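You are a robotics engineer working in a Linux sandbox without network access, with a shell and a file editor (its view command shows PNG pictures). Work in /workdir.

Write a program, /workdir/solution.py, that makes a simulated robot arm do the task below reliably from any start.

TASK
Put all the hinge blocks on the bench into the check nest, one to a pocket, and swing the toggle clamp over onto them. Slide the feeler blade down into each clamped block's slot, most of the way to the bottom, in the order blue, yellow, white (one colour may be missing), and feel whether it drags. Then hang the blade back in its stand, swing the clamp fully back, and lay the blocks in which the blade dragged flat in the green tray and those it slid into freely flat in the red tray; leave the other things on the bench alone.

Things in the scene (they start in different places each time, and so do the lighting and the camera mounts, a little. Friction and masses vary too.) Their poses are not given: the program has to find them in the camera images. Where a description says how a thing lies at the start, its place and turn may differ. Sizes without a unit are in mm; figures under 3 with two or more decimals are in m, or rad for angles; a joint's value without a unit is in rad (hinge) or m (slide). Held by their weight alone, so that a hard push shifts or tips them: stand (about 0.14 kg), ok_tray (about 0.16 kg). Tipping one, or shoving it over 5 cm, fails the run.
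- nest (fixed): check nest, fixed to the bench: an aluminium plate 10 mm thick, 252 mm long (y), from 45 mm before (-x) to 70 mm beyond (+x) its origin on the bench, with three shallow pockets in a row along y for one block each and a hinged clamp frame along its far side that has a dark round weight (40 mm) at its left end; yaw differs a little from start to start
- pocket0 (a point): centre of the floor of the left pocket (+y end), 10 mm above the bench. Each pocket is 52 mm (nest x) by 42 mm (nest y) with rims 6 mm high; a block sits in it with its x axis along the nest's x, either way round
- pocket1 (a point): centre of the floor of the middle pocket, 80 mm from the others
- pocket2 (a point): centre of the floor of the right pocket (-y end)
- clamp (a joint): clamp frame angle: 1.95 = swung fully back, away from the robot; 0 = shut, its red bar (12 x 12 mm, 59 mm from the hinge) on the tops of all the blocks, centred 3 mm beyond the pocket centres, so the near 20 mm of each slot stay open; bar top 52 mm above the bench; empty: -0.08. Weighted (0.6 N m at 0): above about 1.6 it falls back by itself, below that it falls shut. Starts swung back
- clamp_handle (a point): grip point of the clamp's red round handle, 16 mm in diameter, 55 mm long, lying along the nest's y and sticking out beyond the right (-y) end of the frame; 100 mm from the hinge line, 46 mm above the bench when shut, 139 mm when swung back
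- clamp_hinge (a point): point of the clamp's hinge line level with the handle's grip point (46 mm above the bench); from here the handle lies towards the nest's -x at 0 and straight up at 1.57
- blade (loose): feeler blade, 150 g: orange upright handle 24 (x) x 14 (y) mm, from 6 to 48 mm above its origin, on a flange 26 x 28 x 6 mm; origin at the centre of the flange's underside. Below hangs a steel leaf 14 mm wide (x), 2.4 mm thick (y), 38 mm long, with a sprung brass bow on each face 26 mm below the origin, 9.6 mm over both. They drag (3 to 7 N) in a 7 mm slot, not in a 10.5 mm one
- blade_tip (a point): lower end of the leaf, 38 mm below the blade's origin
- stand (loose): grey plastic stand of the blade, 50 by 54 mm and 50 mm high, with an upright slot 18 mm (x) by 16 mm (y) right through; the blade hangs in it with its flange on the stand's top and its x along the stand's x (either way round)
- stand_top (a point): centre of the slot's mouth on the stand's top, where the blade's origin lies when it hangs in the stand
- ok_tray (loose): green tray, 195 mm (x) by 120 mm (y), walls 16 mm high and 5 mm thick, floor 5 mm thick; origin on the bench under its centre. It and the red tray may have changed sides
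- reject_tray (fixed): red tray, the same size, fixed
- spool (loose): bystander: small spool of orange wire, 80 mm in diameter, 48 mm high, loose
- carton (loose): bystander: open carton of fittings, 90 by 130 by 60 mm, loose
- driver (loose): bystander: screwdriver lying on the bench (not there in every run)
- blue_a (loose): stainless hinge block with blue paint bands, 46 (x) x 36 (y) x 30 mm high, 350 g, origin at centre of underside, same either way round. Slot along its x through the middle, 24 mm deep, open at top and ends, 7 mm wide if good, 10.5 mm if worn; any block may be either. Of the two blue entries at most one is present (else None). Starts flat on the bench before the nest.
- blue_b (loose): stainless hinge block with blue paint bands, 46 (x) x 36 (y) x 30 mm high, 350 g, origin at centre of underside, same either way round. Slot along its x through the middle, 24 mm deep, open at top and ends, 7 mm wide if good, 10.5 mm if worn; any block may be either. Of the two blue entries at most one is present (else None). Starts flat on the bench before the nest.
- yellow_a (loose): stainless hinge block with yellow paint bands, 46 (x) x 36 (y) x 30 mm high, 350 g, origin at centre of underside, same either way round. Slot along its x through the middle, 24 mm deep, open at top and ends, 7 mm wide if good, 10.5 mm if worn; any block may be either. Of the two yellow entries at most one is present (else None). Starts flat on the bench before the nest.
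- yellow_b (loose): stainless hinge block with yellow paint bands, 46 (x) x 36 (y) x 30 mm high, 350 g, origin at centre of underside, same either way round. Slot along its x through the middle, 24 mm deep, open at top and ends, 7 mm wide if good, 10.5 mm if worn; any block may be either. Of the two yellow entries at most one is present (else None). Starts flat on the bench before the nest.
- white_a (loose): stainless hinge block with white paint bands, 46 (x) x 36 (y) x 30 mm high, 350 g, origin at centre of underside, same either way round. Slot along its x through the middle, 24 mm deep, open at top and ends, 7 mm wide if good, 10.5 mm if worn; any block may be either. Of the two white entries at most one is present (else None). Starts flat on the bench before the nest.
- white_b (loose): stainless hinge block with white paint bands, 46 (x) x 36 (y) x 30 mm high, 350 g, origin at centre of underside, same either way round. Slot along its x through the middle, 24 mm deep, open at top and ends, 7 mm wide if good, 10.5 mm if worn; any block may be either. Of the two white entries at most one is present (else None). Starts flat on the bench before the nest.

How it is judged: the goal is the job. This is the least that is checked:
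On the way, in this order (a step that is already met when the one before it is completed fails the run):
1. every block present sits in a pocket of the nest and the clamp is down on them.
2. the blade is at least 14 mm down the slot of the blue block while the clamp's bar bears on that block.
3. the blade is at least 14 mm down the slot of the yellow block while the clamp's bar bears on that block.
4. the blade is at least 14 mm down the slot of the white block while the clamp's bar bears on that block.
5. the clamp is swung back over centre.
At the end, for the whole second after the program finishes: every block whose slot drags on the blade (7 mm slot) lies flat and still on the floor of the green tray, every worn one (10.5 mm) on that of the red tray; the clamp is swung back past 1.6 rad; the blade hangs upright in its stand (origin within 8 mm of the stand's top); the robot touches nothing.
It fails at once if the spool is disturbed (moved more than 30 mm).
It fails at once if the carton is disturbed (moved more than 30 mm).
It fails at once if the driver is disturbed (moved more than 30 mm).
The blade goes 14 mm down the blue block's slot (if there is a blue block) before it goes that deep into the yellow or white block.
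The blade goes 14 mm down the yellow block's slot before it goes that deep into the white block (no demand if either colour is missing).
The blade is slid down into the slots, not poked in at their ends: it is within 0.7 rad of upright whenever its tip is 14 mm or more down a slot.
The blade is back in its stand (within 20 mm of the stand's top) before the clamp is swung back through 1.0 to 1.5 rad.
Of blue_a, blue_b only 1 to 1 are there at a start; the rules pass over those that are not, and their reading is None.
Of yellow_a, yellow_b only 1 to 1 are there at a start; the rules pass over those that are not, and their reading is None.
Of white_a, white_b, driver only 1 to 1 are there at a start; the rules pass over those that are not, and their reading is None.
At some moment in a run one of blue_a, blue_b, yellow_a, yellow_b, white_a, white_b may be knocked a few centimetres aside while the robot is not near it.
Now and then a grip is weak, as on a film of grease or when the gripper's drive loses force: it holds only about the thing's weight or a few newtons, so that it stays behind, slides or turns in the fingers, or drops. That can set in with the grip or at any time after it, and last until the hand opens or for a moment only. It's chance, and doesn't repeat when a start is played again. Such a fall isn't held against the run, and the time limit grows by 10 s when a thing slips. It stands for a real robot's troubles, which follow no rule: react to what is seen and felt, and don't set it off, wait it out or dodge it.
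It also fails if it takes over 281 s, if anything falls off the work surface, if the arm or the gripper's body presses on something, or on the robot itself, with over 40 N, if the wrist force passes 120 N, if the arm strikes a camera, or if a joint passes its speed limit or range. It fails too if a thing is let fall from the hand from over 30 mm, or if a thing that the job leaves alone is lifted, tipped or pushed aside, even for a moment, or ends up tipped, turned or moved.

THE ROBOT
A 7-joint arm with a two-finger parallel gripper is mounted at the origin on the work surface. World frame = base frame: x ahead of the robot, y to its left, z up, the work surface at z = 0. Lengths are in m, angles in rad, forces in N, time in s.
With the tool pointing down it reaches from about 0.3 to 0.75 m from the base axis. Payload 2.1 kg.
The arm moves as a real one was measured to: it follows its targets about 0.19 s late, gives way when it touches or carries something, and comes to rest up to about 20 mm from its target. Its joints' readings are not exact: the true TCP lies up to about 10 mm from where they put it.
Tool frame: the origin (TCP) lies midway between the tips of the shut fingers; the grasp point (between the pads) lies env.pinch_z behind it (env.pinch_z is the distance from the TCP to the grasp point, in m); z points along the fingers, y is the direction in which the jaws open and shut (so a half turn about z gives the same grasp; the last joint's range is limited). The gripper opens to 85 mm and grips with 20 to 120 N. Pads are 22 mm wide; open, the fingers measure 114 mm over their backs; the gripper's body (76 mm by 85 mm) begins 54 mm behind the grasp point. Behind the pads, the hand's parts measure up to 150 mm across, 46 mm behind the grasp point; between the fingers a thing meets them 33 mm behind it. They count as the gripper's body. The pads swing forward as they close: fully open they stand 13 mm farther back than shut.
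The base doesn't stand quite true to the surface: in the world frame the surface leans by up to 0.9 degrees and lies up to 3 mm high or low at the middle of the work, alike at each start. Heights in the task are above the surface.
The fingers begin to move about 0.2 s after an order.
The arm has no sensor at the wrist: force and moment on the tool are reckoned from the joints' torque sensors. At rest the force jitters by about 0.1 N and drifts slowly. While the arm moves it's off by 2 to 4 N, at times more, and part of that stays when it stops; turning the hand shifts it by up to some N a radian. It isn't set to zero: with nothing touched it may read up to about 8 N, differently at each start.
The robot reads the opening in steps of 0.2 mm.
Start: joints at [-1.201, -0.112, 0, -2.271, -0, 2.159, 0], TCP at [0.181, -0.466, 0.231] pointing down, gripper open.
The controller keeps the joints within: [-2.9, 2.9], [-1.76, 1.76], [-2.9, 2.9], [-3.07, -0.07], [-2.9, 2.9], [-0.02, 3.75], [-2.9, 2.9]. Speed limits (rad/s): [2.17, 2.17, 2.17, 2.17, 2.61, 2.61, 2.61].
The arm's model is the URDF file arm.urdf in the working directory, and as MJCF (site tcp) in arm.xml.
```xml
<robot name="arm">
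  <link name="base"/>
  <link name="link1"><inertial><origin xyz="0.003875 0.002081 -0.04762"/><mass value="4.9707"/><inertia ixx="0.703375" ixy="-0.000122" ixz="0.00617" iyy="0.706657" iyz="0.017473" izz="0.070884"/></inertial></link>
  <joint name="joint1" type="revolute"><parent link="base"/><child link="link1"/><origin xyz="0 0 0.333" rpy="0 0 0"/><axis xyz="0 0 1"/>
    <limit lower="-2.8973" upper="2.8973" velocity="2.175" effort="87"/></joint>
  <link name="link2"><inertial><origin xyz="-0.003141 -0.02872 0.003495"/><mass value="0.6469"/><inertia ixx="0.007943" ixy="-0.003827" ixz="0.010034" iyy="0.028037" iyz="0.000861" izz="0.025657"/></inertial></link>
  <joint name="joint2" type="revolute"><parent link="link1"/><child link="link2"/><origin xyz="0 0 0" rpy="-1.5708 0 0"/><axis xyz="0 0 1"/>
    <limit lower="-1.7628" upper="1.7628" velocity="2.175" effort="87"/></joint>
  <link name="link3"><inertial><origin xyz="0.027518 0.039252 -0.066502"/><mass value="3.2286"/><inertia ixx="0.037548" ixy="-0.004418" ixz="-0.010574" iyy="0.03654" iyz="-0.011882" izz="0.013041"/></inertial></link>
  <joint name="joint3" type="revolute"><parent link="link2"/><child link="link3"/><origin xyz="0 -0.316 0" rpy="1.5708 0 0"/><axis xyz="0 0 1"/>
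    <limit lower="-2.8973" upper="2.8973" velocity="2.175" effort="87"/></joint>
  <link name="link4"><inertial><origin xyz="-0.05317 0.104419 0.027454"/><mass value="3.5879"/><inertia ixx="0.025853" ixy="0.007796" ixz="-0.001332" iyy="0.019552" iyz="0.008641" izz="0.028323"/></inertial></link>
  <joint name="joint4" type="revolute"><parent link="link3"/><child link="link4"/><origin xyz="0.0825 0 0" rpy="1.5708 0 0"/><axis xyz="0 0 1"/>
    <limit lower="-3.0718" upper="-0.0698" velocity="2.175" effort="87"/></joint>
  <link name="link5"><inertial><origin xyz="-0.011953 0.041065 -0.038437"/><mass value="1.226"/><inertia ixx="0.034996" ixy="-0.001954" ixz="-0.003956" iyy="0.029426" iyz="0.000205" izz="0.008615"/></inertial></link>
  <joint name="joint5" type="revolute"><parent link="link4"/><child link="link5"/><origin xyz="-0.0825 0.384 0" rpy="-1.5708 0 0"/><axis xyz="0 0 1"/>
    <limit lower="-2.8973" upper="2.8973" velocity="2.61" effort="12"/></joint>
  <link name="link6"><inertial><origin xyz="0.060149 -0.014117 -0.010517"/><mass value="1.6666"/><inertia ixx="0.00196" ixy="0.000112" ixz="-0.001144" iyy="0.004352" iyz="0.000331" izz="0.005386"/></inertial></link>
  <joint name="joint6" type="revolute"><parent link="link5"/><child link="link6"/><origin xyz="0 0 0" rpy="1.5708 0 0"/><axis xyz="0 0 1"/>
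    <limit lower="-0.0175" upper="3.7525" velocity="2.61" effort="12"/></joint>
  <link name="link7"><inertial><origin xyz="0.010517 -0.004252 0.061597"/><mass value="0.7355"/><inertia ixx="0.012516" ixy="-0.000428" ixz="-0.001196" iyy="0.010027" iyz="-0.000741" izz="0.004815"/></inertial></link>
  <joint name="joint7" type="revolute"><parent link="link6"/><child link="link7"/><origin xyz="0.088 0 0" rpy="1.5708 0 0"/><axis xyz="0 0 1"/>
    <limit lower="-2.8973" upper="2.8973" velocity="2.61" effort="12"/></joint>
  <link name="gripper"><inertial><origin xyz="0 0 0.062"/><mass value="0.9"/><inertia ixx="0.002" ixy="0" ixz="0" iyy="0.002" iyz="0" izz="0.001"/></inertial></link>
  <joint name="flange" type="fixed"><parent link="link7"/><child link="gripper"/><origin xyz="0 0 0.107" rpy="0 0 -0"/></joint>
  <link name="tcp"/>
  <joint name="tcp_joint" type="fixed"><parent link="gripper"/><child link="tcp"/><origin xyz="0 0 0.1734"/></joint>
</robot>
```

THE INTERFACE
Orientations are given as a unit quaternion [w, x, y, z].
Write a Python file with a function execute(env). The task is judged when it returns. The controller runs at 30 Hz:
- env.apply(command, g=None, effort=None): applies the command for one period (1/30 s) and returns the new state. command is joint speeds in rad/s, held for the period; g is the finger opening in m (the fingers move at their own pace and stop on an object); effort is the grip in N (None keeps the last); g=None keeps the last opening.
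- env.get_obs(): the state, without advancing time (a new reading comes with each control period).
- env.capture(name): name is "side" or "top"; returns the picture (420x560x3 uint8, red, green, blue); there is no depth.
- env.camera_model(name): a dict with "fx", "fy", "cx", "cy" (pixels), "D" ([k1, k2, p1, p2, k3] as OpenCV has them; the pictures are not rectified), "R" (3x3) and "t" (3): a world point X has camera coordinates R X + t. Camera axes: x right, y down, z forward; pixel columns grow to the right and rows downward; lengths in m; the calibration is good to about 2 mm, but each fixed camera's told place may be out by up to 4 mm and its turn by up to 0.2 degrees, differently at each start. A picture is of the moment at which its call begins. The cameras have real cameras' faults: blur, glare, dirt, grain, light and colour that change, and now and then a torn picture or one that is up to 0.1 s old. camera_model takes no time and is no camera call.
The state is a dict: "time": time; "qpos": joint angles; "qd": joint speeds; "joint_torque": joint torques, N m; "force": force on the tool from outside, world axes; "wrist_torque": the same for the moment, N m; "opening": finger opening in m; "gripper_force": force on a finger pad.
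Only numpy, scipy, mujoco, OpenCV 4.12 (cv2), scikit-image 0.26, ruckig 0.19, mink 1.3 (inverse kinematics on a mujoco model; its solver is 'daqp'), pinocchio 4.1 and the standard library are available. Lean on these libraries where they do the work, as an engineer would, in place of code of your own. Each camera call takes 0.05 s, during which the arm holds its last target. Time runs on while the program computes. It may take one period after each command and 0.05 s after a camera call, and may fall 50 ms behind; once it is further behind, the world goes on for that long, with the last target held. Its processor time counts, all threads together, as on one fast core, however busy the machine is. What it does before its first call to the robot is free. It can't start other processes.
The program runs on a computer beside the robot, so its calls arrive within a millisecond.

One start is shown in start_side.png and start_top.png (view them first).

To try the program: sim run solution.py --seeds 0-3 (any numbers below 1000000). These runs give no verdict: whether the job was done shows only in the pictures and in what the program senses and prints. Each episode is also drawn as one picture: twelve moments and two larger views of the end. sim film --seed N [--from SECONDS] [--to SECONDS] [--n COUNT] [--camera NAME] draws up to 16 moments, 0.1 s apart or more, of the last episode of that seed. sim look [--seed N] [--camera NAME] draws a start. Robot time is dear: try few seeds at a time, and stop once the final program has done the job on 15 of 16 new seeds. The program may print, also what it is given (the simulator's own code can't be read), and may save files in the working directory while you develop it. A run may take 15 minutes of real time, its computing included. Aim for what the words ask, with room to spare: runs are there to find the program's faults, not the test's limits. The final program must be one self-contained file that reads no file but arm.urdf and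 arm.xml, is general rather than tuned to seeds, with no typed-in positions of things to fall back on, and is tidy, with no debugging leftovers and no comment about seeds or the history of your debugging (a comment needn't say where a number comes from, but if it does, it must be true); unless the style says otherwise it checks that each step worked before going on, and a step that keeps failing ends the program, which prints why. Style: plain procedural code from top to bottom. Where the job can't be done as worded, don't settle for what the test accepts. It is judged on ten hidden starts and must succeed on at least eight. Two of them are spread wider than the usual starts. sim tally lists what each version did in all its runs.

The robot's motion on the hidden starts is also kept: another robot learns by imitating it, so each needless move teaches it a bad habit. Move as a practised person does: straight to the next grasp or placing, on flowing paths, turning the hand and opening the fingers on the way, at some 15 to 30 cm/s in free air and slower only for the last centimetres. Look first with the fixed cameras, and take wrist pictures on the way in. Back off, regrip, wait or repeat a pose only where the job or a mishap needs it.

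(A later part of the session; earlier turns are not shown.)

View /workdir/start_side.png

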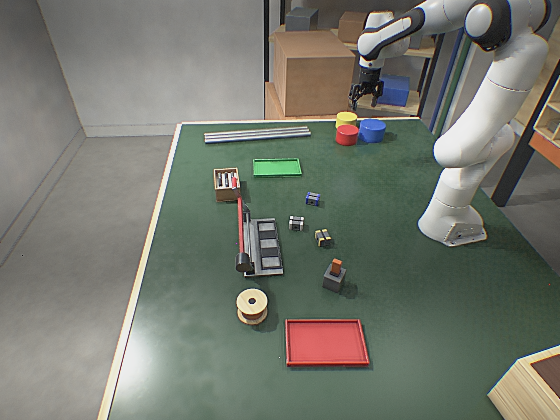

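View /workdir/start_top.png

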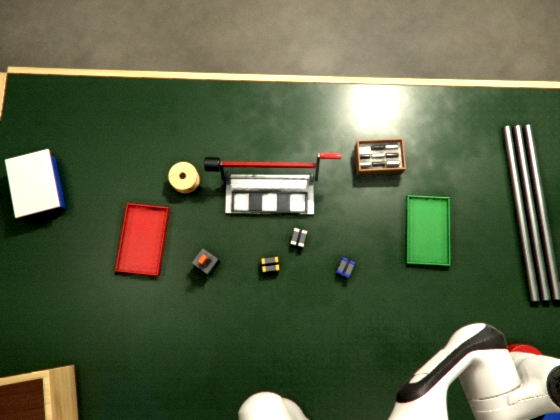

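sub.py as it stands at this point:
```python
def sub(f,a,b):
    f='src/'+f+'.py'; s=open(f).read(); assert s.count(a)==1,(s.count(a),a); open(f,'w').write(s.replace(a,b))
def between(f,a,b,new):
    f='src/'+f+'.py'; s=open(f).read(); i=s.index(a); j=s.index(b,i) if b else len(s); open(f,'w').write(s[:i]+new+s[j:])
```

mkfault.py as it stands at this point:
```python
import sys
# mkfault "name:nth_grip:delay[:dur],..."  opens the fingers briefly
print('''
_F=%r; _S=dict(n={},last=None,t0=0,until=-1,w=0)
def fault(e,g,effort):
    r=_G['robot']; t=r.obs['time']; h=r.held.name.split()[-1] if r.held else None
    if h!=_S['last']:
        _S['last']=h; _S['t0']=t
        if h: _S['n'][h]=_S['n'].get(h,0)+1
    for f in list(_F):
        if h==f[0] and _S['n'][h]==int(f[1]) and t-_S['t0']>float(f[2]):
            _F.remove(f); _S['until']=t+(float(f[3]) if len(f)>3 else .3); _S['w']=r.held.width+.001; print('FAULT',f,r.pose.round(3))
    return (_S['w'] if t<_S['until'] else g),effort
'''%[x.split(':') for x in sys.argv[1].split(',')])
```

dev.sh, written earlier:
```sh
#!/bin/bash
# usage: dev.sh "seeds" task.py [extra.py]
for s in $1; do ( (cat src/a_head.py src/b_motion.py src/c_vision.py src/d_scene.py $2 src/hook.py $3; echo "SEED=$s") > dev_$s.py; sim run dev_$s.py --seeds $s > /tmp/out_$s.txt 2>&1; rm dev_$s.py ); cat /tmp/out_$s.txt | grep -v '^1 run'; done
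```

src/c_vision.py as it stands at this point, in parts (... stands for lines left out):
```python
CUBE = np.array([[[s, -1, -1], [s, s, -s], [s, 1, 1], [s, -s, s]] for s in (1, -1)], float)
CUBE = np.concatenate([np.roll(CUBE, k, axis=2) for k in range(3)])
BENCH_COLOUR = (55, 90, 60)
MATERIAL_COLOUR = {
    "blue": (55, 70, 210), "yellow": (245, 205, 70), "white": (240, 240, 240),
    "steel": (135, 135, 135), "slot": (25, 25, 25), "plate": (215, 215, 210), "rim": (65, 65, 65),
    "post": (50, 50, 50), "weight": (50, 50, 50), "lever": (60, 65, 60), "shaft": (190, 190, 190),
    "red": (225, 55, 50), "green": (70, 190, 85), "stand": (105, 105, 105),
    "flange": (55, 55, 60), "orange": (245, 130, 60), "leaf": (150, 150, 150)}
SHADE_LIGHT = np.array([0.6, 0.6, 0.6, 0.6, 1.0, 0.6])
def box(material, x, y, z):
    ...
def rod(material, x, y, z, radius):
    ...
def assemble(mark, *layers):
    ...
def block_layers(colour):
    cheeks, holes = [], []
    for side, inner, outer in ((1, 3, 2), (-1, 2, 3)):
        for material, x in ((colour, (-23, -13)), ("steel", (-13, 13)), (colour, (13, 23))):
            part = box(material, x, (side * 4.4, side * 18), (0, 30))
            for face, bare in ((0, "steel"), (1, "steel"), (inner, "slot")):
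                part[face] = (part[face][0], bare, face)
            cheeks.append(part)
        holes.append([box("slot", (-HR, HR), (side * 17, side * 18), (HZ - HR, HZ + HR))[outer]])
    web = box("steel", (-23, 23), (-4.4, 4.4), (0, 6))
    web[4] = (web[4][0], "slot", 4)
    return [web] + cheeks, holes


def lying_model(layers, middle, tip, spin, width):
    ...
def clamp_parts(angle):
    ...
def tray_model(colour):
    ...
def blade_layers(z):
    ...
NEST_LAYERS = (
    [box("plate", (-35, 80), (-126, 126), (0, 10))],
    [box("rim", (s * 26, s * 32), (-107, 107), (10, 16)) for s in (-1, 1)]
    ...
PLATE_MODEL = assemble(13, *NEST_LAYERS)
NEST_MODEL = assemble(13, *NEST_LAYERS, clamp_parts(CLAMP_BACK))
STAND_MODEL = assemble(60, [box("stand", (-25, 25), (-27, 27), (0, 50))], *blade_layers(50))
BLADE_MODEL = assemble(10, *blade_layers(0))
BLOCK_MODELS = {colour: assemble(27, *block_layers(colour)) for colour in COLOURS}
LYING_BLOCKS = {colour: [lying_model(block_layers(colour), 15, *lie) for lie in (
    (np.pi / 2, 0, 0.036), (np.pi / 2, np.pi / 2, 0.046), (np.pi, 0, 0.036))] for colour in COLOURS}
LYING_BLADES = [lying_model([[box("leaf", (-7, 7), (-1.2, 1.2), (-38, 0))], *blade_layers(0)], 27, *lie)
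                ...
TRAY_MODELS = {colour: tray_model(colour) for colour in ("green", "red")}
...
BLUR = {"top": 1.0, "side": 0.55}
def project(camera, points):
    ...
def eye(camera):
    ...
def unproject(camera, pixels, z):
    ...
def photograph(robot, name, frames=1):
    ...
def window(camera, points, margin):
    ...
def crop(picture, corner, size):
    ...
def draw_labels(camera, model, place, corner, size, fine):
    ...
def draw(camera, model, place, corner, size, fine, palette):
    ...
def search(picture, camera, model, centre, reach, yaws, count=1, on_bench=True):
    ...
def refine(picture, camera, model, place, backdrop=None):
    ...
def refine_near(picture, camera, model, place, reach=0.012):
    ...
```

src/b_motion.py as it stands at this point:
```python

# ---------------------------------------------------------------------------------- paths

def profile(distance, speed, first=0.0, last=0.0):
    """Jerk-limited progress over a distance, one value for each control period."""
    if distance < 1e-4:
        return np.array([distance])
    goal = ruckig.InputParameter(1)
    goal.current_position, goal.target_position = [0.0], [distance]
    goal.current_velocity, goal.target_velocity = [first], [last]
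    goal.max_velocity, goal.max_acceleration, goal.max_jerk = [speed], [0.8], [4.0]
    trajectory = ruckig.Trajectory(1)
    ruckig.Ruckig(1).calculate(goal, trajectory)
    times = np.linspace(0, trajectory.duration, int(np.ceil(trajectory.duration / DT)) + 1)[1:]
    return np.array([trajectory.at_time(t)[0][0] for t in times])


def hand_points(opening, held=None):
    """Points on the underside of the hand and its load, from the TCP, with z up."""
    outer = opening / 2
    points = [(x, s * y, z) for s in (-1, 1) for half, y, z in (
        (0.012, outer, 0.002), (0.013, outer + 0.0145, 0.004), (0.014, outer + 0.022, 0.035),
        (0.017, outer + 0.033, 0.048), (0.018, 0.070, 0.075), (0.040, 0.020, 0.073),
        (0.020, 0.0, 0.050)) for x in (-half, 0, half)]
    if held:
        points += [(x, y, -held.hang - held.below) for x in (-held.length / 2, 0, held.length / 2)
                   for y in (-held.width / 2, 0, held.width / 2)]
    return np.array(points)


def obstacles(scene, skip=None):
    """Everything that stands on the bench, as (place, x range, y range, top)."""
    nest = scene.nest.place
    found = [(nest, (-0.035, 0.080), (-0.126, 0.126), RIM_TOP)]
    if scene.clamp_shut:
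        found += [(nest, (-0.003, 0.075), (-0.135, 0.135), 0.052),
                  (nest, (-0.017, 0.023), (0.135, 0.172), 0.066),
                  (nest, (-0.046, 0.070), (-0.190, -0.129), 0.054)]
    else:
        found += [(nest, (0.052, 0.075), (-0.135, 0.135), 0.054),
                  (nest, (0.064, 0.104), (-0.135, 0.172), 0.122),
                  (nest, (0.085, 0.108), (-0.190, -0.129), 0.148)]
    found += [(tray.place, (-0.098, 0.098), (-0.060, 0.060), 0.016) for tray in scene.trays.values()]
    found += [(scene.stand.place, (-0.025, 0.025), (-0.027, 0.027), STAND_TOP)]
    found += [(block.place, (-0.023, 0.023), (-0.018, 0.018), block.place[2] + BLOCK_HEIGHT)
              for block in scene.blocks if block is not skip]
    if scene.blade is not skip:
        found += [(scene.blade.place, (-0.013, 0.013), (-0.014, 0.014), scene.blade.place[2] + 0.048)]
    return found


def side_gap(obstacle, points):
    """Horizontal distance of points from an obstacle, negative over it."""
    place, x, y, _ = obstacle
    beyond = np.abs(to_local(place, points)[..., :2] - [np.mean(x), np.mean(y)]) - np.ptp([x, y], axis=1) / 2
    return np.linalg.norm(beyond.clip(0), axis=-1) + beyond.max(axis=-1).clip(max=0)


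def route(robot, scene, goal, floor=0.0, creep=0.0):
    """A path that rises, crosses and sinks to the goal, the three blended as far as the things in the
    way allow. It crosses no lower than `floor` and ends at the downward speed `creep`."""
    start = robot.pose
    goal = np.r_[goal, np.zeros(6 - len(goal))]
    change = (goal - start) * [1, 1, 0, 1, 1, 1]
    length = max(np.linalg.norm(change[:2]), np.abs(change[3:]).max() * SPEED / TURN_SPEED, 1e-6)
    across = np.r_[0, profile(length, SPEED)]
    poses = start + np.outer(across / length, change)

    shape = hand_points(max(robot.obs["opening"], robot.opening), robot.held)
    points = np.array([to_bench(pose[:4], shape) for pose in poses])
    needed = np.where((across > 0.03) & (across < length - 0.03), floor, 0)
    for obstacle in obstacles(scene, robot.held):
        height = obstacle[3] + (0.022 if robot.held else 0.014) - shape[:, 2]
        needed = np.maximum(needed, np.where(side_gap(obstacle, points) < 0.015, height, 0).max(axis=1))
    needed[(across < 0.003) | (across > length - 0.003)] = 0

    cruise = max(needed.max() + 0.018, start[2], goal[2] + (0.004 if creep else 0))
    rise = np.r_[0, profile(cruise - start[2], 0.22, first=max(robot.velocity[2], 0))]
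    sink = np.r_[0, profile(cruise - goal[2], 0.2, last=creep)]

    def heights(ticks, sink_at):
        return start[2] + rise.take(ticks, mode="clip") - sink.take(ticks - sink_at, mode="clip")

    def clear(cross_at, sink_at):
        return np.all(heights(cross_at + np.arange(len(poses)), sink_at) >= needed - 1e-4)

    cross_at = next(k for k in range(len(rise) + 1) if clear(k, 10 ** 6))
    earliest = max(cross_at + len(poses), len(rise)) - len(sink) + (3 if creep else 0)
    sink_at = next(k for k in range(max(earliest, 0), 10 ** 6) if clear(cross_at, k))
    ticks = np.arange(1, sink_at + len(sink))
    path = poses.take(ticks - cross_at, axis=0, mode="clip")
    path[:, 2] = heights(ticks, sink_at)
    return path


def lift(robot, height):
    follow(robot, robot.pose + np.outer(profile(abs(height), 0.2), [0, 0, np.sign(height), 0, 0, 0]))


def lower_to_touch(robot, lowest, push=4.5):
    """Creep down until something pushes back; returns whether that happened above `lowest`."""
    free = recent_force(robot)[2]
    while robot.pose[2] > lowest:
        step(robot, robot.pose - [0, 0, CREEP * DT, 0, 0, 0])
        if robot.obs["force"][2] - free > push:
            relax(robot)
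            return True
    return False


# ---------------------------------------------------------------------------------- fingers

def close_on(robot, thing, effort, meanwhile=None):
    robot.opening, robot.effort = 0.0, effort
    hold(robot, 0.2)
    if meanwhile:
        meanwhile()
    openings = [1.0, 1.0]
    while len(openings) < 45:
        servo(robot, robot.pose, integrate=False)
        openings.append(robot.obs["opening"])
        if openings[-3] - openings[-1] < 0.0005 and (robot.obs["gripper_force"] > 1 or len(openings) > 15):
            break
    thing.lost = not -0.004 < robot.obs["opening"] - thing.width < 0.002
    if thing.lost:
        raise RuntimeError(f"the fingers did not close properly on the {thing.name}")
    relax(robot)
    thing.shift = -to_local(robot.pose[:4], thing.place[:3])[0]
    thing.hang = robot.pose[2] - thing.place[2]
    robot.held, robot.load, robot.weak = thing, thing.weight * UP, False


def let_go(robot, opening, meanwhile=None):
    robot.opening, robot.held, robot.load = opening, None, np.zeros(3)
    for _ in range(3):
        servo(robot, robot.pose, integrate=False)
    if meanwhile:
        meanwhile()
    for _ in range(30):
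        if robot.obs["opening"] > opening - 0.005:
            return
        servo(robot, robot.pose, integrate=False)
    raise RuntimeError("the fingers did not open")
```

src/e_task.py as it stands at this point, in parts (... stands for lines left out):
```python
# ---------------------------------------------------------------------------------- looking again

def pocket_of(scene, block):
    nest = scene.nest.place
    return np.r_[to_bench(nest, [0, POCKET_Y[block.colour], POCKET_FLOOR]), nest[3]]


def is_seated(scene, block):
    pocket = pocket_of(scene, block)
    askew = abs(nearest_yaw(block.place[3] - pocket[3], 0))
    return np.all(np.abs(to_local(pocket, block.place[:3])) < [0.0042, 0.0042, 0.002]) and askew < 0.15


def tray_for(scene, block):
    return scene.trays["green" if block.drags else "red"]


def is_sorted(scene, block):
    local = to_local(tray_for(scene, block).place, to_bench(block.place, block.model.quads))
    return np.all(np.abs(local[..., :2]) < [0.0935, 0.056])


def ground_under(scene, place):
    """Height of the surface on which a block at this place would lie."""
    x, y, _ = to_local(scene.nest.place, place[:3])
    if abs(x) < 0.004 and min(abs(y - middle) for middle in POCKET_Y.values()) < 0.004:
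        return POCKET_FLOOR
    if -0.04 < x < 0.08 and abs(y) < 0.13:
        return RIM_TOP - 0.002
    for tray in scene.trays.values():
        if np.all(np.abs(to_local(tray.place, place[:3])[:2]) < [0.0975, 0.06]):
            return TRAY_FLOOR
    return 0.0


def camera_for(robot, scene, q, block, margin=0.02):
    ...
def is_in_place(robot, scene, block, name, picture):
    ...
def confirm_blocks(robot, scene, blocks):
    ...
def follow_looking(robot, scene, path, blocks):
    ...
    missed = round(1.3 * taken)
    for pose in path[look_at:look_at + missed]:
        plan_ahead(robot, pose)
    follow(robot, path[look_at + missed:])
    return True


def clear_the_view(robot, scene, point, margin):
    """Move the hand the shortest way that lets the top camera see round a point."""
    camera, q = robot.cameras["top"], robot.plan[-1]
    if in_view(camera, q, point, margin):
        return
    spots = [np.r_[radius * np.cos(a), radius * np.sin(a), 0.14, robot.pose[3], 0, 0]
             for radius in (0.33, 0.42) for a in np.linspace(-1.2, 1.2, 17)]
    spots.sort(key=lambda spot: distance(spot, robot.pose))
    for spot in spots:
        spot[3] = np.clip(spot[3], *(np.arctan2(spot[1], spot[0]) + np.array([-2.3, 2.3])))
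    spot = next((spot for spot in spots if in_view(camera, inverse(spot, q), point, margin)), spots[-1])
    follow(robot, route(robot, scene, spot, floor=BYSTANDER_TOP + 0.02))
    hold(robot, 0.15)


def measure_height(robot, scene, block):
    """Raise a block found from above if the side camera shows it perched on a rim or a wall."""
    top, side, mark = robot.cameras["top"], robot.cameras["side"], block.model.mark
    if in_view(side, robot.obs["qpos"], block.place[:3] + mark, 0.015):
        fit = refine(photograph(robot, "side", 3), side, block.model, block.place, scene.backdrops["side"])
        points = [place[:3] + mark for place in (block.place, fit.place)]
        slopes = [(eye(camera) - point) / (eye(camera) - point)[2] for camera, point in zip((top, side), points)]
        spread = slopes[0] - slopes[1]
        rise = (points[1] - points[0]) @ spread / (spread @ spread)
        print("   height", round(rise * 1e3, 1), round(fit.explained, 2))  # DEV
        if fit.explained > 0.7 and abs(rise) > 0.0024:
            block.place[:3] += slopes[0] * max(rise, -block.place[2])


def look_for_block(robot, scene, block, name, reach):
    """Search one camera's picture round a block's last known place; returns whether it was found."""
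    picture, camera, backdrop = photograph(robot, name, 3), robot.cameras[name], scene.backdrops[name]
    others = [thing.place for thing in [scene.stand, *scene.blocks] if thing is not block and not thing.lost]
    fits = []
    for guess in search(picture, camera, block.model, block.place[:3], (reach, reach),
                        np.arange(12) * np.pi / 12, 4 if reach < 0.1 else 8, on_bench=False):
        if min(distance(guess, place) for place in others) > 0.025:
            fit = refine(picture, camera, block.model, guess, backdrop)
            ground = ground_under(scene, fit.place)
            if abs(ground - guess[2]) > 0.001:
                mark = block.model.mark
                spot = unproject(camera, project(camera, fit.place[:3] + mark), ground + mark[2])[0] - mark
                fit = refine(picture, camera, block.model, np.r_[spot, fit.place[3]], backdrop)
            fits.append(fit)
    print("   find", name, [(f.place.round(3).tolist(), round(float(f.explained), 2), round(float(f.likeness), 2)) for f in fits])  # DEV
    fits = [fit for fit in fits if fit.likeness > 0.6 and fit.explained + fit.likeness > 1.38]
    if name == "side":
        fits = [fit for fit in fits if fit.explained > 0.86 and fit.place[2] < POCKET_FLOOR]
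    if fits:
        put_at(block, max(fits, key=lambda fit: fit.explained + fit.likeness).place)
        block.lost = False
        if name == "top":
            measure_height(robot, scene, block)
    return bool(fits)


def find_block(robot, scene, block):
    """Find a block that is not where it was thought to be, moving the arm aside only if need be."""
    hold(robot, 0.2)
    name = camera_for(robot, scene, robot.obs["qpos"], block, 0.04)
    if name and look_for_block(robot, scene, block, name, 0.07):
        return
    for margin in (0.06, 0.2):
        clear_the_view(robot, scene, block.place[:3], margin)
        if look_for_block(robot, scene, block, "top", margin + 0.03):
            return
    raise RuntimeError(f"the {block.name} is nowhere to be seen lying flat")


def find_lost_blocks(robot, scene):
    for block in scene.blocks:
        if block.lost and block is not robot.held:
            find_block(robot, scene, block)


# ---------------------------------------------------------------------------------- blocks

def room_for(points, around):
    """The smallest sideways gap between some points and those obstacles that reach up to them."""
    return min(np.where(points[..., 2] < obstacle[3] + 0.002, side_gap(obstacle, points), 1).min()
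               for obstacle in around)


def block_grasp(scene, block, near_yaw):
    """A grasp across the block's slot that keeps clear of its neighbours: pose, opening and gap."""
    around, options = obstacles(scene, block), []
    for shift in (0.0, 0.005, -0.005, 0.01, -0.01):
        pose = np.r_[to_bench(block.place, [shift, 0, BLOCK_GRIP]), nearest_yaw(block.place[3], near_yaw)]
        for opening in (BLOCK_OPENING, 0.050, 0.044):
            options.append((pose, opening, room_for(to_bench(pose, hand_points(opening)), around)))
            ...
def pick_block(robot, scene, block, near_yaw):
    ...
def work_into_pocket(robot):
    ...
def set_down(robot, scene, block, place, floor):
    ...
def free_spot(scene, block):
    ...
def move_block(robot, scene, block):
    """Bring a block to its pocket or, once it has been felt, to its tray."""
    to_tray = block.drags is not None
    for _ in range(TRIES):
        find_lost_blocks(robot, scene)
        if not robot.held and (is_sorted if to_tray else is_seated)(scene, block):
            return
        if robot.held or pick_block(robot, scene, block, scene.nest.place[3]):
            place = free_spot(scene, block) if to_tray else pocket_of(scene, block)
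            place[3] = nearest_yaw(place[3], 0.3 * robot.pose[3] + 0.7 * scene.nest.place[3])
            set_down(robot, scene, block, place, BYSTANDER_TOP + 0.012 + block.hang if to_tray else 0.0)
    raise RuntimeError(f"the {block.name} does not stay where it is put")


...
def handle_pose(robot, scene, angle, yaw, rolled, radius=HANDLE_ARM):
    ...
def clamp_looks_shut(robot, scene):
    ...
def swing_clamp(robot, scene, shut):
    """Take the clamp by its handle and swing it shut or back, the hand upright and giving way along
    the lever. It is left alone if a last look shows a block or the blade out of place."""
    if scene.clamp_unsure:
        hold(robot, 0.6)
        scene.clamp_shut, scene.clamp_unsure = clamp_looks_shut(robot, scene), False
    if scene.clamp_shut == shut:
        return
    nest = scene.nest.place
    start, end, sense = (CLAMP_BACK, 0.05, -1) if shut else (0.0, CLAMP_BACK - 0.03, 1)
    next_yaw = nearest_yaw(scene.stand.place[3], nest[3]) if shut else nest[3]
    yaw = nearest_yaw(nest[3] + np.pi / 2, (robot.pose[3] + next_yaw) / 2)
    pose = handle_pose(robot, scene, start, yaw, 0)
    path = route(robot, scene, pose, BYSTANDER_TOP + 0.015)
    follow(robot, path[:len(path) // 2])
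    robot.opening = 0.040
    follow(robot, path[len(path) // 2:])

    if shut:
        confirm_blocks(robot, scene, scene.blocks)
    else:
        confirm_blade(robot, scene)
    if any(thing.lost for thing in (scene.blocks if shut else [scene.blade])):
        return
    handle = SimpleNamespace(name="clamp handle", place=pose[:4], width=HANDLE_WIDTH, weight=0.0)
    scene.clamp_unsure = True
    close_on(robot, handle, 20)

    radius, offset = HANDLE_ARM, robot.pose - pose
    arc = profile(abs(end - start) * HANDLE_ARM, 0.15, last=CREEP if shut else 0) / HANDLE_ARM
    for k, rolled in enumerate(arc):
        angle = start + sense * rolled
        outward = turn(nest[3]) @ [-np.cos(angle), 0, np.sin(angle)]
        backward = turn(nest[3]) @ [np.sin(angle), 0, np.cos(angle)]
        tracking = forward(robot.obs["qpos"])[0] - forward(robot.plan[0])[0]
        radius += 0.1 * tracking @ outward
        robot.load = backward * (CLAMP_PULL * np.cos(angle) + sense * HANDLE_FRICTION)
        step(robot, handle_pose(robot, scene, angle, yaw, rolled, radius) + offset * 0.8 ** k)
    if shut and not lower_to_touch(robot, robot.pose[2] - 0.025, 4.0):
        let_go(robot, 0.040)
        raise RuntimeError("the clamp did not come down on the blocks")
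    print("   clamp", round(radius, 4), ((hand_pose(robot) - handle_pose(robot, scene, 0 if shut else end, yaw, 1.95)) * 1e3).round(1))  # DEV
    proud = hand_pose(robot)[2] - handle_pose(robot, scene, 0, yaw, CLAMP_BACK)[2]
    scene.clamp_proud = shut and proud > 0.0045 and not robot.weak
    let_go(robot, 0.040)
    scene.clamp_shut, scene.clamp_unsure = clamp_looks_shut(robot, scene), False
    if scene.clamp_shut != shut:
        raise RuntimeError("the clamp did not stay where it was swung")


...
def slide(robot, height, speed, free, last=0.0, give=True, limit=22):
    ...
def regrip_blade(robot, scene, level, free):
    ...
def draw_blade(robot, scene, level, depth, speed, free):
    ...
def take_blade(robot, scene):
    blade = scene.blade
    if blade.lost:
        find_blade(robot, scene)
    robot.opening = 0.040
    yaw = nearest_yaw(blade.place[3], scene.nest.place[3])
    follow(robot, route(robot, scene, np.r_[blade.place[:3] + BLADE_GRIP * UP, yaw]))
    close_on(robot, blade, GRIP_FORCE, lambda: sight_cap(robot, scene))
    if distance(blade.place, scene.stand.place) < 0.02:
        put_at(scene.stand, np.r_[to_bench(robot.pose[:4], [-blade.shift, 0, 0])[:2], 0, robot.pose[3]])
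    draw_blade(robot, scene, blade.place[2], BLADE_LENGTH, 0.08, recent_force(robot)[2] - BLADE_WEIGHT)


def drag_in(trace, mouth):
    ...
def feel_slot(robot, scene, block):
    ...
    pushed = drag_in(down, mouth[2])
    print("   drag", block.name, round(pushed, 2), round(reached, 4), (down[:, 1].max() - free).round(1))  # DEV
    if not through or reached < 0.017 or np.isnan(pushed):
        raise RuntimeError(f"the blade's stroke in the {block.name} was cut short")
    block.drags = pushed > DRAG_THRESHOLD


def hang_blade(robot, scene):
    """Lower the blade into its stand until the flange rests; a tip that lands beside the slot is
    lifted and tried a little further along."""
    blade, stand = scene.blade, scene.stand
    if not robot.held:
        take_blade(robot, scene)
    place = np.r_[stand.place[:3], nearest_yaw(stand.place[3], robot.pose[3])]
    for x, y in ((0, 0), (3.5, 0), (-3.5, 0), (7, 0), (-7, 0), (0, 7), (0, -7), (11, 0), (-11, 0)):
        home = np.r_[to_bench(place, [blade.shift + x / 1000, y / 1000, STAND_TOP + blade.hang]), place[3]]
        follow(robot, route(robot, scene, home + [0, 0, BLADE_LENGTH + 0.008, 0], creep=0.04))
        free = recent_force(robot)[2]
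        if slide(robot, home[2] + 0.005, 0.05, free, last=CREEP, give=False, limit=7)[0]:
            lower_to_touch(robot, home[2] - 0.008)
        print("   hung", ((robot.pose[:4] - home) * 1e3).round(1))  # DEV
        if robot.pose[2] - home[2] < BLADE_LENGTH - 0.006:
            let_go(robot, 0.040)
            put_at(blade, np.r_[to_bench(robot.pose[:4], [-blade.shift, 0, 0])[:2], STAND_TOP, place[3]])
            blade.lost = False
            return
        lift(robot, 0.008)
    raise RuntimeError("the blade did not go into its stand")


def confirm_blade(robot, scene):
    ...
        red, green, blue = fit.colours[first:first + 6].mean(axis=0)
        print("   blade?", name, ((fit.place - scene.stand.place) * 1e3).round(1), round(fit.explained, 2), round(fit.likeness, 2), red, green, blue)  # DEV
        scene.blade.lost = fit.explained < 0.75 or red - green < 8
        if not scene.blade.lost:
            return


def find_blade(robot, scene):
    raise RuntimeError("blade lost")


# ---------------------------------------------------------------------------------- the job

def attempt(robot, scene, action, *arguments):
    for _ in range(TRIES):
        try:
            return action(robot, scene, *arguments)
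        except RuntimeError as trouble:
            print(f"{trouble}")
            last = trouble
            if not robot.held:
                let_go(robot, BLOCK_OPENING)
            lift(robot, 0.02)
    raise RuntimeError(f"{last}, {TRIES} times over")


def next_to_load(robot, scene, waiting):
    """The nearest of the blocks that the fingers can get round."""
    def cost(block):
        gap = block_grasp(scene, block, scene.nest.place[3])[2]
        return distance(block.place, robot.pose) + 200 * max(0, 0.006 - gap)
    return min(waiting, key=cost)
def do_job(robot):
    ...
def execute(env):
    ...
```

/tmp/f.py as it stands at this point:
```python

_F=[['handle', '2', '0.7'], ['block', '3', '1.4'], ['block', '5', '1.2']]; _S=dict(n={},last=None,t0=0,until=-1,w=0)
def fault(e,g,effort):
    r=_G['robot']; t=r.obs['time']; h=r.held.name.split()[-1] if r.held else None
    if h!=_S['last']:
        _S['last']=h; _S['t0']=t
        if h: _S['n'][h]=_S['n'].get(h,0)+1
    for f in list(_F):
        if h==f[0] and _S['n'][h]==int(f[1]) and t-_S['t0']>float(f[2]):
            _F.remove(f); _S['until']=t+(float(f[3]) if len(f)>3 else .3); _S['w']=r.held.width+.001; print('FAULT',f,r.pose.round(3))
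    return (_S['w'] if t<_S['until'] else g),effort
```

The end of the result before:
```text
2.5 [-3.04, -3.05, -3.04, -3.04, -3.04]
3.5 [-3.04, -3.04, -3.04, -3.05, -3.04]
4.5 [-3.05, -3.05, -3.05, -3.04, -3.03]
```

```bash
cd /workdir; export OMP_NUM_THREADS=1; python3 - <<'E'
from sub import *
sub('c_vision','(-HR, HR), (side * 17, side * 18), (HZ - HR, HZ + HR)','(-3.5, 3.5), (side * 17, side * 18), (9, 16)')
between('b_motion','def hand_points','def obstacles','''def hand_points(opening, held=None, pitch=0.0):
    """Points on the underside of the hand and its load, from the TCP, with z up."""
    half = opening / 2
    points = [(x, s * y, z) for s in (-1, 1) for depth, y, z in (
        (0.012, half, 0.002), (0.013, half + 0.0145, 0.004), (0.014, half + 0.022, 0.035),
        (0.017, half + 0.033, 0.048), (0.018, 0.070, 0.075), (0.040, 0.020, 0.073),
        (0.020, 0.0, 0.050)) for x in (-depth, 0, depth)]
    if abs(pitch) > 0.1:
        points += [(x, y, z) for x in (-0.055, 0.055) for y in (-0.04, 0, 0.04) for z in (0.12, 0.16, 0.2, 0.24)]
        points = list(Rotation.from_euler("y", pitch).apply(points))
    if held:
        points += [(x, y, -held.hang - held.below) for x in (-held.length / 2, 0, held.length / 2)
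                   for y in (-held.width / 2, 0, held.width / 2)]
    return np.array(points)


''')
sub('b_motion','''    shape = hand_points(max(robot.obs["opening"], robot.opening), robot.held)
''','''    shape = np.vstack([hand_points(max(robot.obs["opening"], robot.opening), robot.held, pitch)
                       for pitch in {round(start[4], 1), round(goal[4], 1)}])
''')
sub('b_motion','''    found += [(block.place, (-0.023, 0.023), (-0.018, 0.018), block.place[2] + BLOCK_HEIGHT)
              for block in scene.blocks if block is not skip]
    if scene.blade is not skip:
        found += [(scene.blade.place, (-0.013, 0.013), (-0.014, 0.014), scene.blade.place[2] + 0.048)]
    return found
''','''    for thing in [scene.blade, *scene.blocks]:
        if thing is not skip:
            low, high = thing.model.quads.min(axis=(0, 1)), thing.model.quads.max(axis=(0, 1))
            found.append((thing.place, (low[0], high[0]), (low[1], high[1]), thing.place[2] + high[2]))
    return found
''')
between('e_task','def is_seated','def ground_under','''def is_seated(scene, block):
    pocket = pocket_of(scene, block)
    askew = abs(nearest_yaw(block.place[3] - pocket[3], 0))
    inside = np.all(np.abs(to_local(pocket, block.place[:3])) < [0.0042, 0.0042, 0.002])
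    return inside and askew < 0.15 and not block.model.tip


def tray_for(scene, block):
    return scene.trays["green" if block.drags else "red"]


def is_sorted(scene, block):
    local = to_local(tray_for(scene, block).place, to_bench(block.place, block.model.quads))
    return np.all(np.abs(local) < [0.0935, 0.056, TRAY_FLOOR + BLOCK_HEIGHT + 0.002]) and not block.model.tip


''')
between('e_task','def clear_the_view','def find_lost_blocks','''def clear_the_view(robot, scene, point, margin):
    """Move the hand the shortest way that lets both cameras see round a point."""
    def is_clear(q):
        return in_view(robot.cameras["top"], q, point, margin) and in_view(robot.cameras["side"], q, point, 0.04)

    if is_clear(robot.plan[-1]):
        return
    spots = [np.r_[radius * np.cos(a), radius * np.sin(a), 0.14, np.clip(robot.pose[3], a - 2.3, a + 2.3), 0, 0]
             for radius in (0.33, 0.42) for a in np.linspace(-1.2, 1.2, 17)]
    spots.sort(key=lambda spot: distance(spot, robot.pose))
    spot = next((spot for spot in spots if is_clear(inverse(spot, robot.plan[-1]))), spots[-1])
    follow(robot, route(robot, scene, spot, floor=BYSTANDER_TOP + 0.02))
    hold(robot, 0.15)


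def sightings(robot, scene, thing, model, pictures, reach):
    """Fits of one model of a thing round its last known place, as (score, model, place). They are
    found from above; the side picture tests them and shows if they are perched on something."""
    top, side = robot.cameras["top"], robot.cameras["side"]
    others = [other.place for other in scene.blocks if other is not thing and not other.lost]
    yaws = np.arange(24 if model.tip else 12) * np.pi / 12
    found = []
    for guess in search(pictures["top"], top, model, thing.place[:3], (reach, reach), yaws,
                        4 if reach < 0.1 else 7, on_bench=False):
        if thing is not scene.blade and any(distance(guess, place) < 0.025 for place in others):
            continue
        fit = refine(pictures["top"], top, model, guess, scene.backdrops["top"])
        if fit.likeness < 0.55 or fit.explained < 0.55:
            continue
        place, score = fit.place, fit.explained + fit.likeness
        upward = eye(top) - place[:3] - model.mark
        upward /= upward[2]
        if model is not BLADE_MODEL:
            place[:3] += upward * (ground_under(scene, place) - place[2])
        tests = [refine(pictures["side"], side, model, place + np.r_[upward, 0] * rise, scene.backdrops["side"])
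                 for rise in (0, 0.008, 0.02)]
        test = max(tests, key=lambda test: test.explained + test.likeness)
        slant = eye(side) - test.place[:3] - model.mark
        spread = upward - slant / slant[2]
        gap = test.place[:3] - place[:3]
        rise = (gap - gap[2] * slant / slant[2]) @ spread / (spread @ spread)
        if test.explained > 0.7 and abs(rise) > 0.0024:
            place[:3] += upward * max(rise, -place[2])
        print("   find", round(model.tip, 2), round(getattr(model, "spin", 0), 1), place.round(3), *np.round([fit.explained, fit.likeness, test.explained, test.likeness, rise * 1e3], 2))  # DEV
        if score > 1.35:
            found.append((score + 0.6 * max(test.explained + test.likeness, 0.6), model, place))
    return found


def find_again(robot, scene, thing, upright, lying):
    """Find a thing that is not where it was thought to be, upright or in one of its lying poses."""
    hold(robot, 0.2)
    for margin in (0.05, 0.2):
        clear_the_view(robot, scene, thing.place[:3], margin)
        pictures = {name: photograph(robot, name, 3) for name in robot.cameras}
        found = sightings(robot, scene, thing, upright, pictures, margin + 0.03) if upright else []
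        if thing is scene.blade or not any(score > 2.72 for score, _, _ in found):
            found += [one for model in lying for one in sightings(robot, scene, thing, model, pictures, margin + 0.03)]
        if found:
            _, thing.model, place = max(found, key=lambda one: one[0])
            put_at(thing, place)
            thing.lost = False
            return
    raise RuntimeError(f"the {thing.name} is nowhere to be seen")


''')
sub('e_task','find_block(robot, scene, block)','find_again(robot, scene, block, BLOCK_MODELS[block.colour], LYING_BLOCKS[block.colour])')
sub('e_task','''        if robot.held or pick_block(''','''        if block.model.tip:
            stand_block_up(robot, scene, block)
        elif robot.held or pick_block(''')
sub('e_task','''# ---------------------------------------------------------------------------------- blocks

def room_for(points, around):
    """The smallest sideways gap between some points and those obstacles that reach up to them."""
    return min(np.where(points[..., 2] < obstacle[3] + 0.002, side_gap(obstacle, points), 1).min()
               for obstacle in around)


''','''# ---------------------------------------------------------------------------------- fallen things

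def clear_ground(scene, thing, lean):
    """A place on the bench, its x across the arm, where the hand can lean both ways over a thing."""
    points = np.vstack([hand_points(0.07, None, pitch) for pitch in (-lean, 0, lean)] + [thing.model.quads.reshape(-1, 3)])
    points = np.vstack([points, points * [-1, 1, 1]])
    spots = [np.r_[radius * np.cos(a), radius * np.sin(a), 0, a + np.pi / 2]
             for radius in (0.44, 0.40, 0.36) for a in np.linspace(-0.5, 0.5, 11)]
    around = obstacles(scene, thing)
    return max(spots, key=lambda spot: min(room_for(to_bench(spot, points), around), 0.025)
               - 0.02 * distance(spot, thing.place))


def take_upright(robot, scene, thing):
    """Move a lying thing to clear ground, grasp it there with the hand leaning towards its top, and
    lean the hand the other way, which turns the thing upright (an upturned block, onto its end)."""
    print(f"the {thing.name} has fallen over")
    model, upright_width = thing.model, thing.width
    lean = min(model.tip, 1.75) / 2 if model.tip < 3 else np.pi / 4
    grip = max(model.height, 0.013)
    spot = clear_ground(scene, thing, lean)
    robot.opening = model.width + 0.024
    try:
        thing.width = model.width
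        yaw = nearest_yaw(thing.place[3], spot[3] - np.pi / 2)
        facing = np.sign(np.cos(yaw - thing.place[3]))
        follow(robot, route(robot, scene, np.r_[thing.place[:3] + grip * UP, yaw], BYSTANDER_TOP + 0.015))
        close_on(robot, thing, GRIP_FORCE)
        yaw = nearest_yaw(spot[3], yaw)
        follow(robot, route(robot, scene, np.r_[spot[:2], grip + 0.02, yaw], BYSTANDER_TOP + 0.04, CREEP))
        lower_to_touch(robot, 0.006, 3.5)
        place = np.r_[to_bench(robot.pose[:4], [-thing.shift, 0, 0])[:2], 0, yaw + np.pi * (facing < 0)]
        put_at(thing, place)
        let_go(robot, model.width + 0.024)

        grasp = np.r_[place[:2], grip, yaw, facing * lean, 0]
        follow(robot, route(robot, scene, grasp, 0.03))
        close_on(robot, thing, GRIP_FORCE)
        origin = to_bench(place, model.height * UP - model.middle * np.array([np.sin(model.tip), 0, np.cos(model.tip)]))
        offset = Rotation.from_euler("y", -2 * facing * lean).apply(to_local(robot.pose[:4], origin))
        thing.shift, thing.hang = -offset[0], -offset[2] if model.tip < 3 else 0.023
        lift(robot, 0.04 + thing.below)
        follow(robot, route(robot, scene, robot.pose * [1, 1, 1, 1, -1, 1]))
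    except RuntimeError:
        if robot.held:
            lower_to_touch(robot, 0.012)
            let_go(robot, model.width + 0.024)
        thing.lost = True
        raise
    finally:
        thing.width = upright_width if not robot.held else model.width


def stand_block_up(robot, scene, block):
    take_upright(robot, scene, block)
    lift(robot, block.hang + 0.01 - robot.pose[2])
    lower_to_touch(robot, 0.009)
    let_go(robot, 0.07)
    block.width, block.lost = BLOCK_WIDTH, True
    lift(robot, 0.06)


def stand_blade_up(robot, scene):
    """Hang a fallen blade in its stand with a leaning hand, whose wrist stays at an easy reach."""
    blade, stand = scene.blade, scene.stand.place
    spin = blade.model.spin
    take_upright(robot, scene, blade)
    blade.model = BLADE_MODEL
    bearing = np.arctan2(stand[1], stand[0])
    first = nearest_yaw(stand[3] + spin, bearing)
    yaws = [yaw for yaw in (first, first - np.pi, first + np.pi) if abs(yaw - bearing) < 2.5]
    yaw = min(yaws, key=lambda yaw: abs(np.hypot(*(stand + 0.3 * np.sin(robot.pose[4]) * np.r_[turn(yaw)[:, 0], 0])[:2]) - 0.5))
    lift(robot, 0.17 - robot.pose[2])
    try:
        hang_blade(robot, scene, yaw)
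    finally:
        blade.width = BLADE_WIDTH if not robot.held else blade.width
    lift(robot, 0.06)


# ---------------------------------------------------------------------------------- blocks

''')
sub('b_motion','def route(','''def room_for(points, around):
    """The smallest sideways gap between some points and those obstacles that reach up to them."""
    return min(np.where(points[..., 2] < obstacle[3] + 0.002, side_gap(obstacle, points), 1).min()
               for obstacle in around)


def route(''')
sub('e_task','def hang_blade(robot, scene):','def hang_blade(robot, scene, yaw=None):')
sub('e_task','''    place = np.r_[stand.place[:3], nearest_yaw(stand.place[3], robot.pose[3])]
''','''    place = np.r_[stand.place[:3], nearest_yaw(stand.place[3], robot.pose[3]) if yaw is None else yaw]
''')
sub('e_task','route(robot, scene, home + [0, 0, BLADE_LENGTH + 0.008, 0], creep=0.04)','route(robot, scene, np.r_[home + [0, 0, BLADE_LENGTH + 0.008, 0], robot.pose[4]], creep=0.04)')
sub('e_task','''            let_go(robot, 0.040)
            put_at(blade, np.r_[to_bench(robot.pose[:4], [-blade.shift, 0, 0])[:2], STAND_TOP, place[3]])''','''            let_go(robot, blade.width + 0.026)
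            put_at(blade, np.r_[to_bench(robot.pose[:4], [-blade.shift, 0, 0])[:2], STAND_TOP, stand.place[3]])''')
between('e_task','def find_blade','# ---------------------------------------------------------------------------------- the job','''def find_blade(robot, scene):
    """Find a lost blade: in its stand, standing in a block's slot, or fallen over."""
    blade = scene.blade
    if distance(blade.place, scene.stand.place) < 0.03:
        clear_the_view(robot, scene, scene.stand.place[:3], 0.05)
        confirm_blade(robot, scene)
        if not blade.lost:
            blade.model = BLADE_MODEL
            fit = refine_near(photograph(robot, "top", 3), robot.cameras["top"], STAND_MODEL, scene.stand.place)
            put_at(scene.stand, fit.place)
            put_at(blade, fit.place + [0, 0, STAND_TOP, 0])
            return
    in_slot = min(distance(blade.place, block.place) for block in scene.blocks) < 0.03
    blade.place[2] = POCKET_FLOOR + BLOCK_HEIGHT - SLOT_DEPTH + BLADE_LENGTH if in_slot else 0.0
    find_again(robot, scene, blade, BLADE_MODEL if in_slot else None, LYING_BLADES)
    if blade.model.tip:
        stand_blade_up(robot, scene)


''')
sub('e_task','''    if blade.lost:
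        find_blade''','''    if blade.lost or blade.model.tip:
        find_blade''')
E
cat > F.sh <<'E'
python3 mkfault.py $2 > /tmp/f.py; ./dev.sh $1 src/e_task.py /tmp/f.py | grep -v 'in place\|redness\|the blade [ds][rl]\|printed\|blocks found' | cut -c1-200 | head -60
E
sed -i 's/r.held.width+.001/r.held.width+.003/; s/else .3)/else .4)/' mkfault.py
bash F.sh 6 block:1:1.0,blade:1:1.3; bash F.sh 4 block:3:1.4
```

```text
seed 6: ran (78.5 s, 1.78 s of it while the program computed)
  peaks (forces smoothed over 0.04 s; joint_speed as a share of its limit): {'wrist_N': 10.7, 'joint_speed': 0.94}
    [6.0] FAULT ['block', '1', '1.0'] [ 0.589 -0.054  0.068  0.375  0.     0.   ]
    [6.9] the blue block slipped out of the fingers
    [9.7]    find 0.0 0 [ 0.591 -0.012  0.017 -0.046] 0.94 0.93 0.93 0.86 2.66
    [13.6]    set down blue block 0.5 0.9
    [17.8] the grip on the yellow block was weak
    [21.8]    set down yellow block 0.2 0.3
    [26.9]    clamp 0.1034 [-2.7  2.3 -0.3  0.7  0.4  2.2]
    [31.8] FAULT ['blade', '1', '1.3'] [ 0.481  0.137  0.139 -0.109  0.     0.   ]
    [35.5]    find 0.0 0 [0.604 0.003 0.054 1.564] 0.9 0.89 0.46 0.03 11.34
    [35.5]    find 0.0 0 [0.548 0.049 0.051 2.317] 0.91 0.81 0.94 0.27 -3.4
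    [35.5]    find 0.0 0 [0.643 0.048 0.054 1.518] 0.58 0.75 0.58 0.17 5.39
    [35.5]    find 0.0 0 [0.643 0.039 0.054 1.536] 0.6 0.7 0.56 0.23 -1.02
    [35.5]    find 1.59 0 [5.640e-01 4.800e-02 5.000e-03 5.473e+00] 0.96 0.59 0.85 0.81 5.36
    [35.5]    find 1.59 0 [0.66  0.014 0.014 0.002] 0.65 0.75 0.45 0.35 -0.84
    [35.5] the blade has fallen over
    [48.2] a pose is out of the arm's reach
    [52.2]    drag blue block 0.45 0.0187 2.0
    [55.6]    drag yellow block -0.18 0.0191 2.5
    [58.4]    hung [-2.5 -0.8  8.8  0. ]
    [61.4]    blade? side [  1.5   0.9  -0.  -16. ] 0.95 0.39 156.92033591590413 175.43448354439508 163.23100174931426
    [61.4]    blade? top [  1.    0.3   0.  -15.4] 0.98 0.44 83.88326528731864 75.3737401808627 76.72252865265001
    [63.7]    clamp 0.1004 [-0.3 -3.5 -0.5 -0.7 -3.8  1.5]
    [69.8]    set down yellow block 0.2 0.1
    [75.7]    set down blue block 0.2 -0.1
    [77.1] done
    weak: [(5.4, 'blue block', 39), (6.3, 'blue block', 0), (16.6, 'yellow block', 29), (32.0, 'blade', 0)]
seed 6 drawn, picture: /workdir/pics/film_54_6.png
seed 4: ran (73.84 s, 1.89 s of it while the program computed)
  peaks (forces smoothed over 0.04 s; joint_speed as a share of its limit): {'wrist_N': 12.38, 'joint_speed': 0.91}
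    [6.4]    set down yellow block 0.1 0.7
    [11.3]    set down blue block 0.3 0.5
    [16.5]    clamp 0.0996 [ 1.2  0.4 -0.2  0.3  0.7 -3.1]
    [24.6]    drag blue block 0.43 0.0195 2.6
    [28.1]    drag yellow block 11.67 0.0192 17.7
    [31.3]    hung [-0.7  0.4 -0.1  0. ]
    [34.5]    blade? side [ -0.2   0.4   0.  -21.9] 0.88 0.76 139.23915793541178 88.98023563978067 62.67796172526132
    [36.7]    clamp 0.1007 [ 0.5 -1.3  0.4  1.   1.9 -3.1]
    [41.2] FAULT ['block', '3', '1.4'] [0.49 0.18 0.15 0.01 0.   0.  ]
    [42.1] the yellow block slipped out of the fingers
    [44.7]    find 1.57 1.6 [0.517 0.292 0.    5.409] 0.98 0.89 0.9 0.87 0.88
    [44.7]    find 3.14 0 [0.517 0.292 0.008 0.76 ] 0.87 0.58 0.78 0.73 7.99
    [44.7] the yellow block has fallen over
    [59.7]    find 0.0 0 [0.317 0.172 0.    0.47 ] 0.97 0.86 0.93 0.82 2.25
    [64.7]    set down yellow block -0.4 1.1
    [70.9]    set down blue block 0.2 0.1
    [72.3] done
    weak: [(41.4, 'yellow block', 0)]
seed 4 drawn, picture: /workdir/pics/film_55_4.png
```

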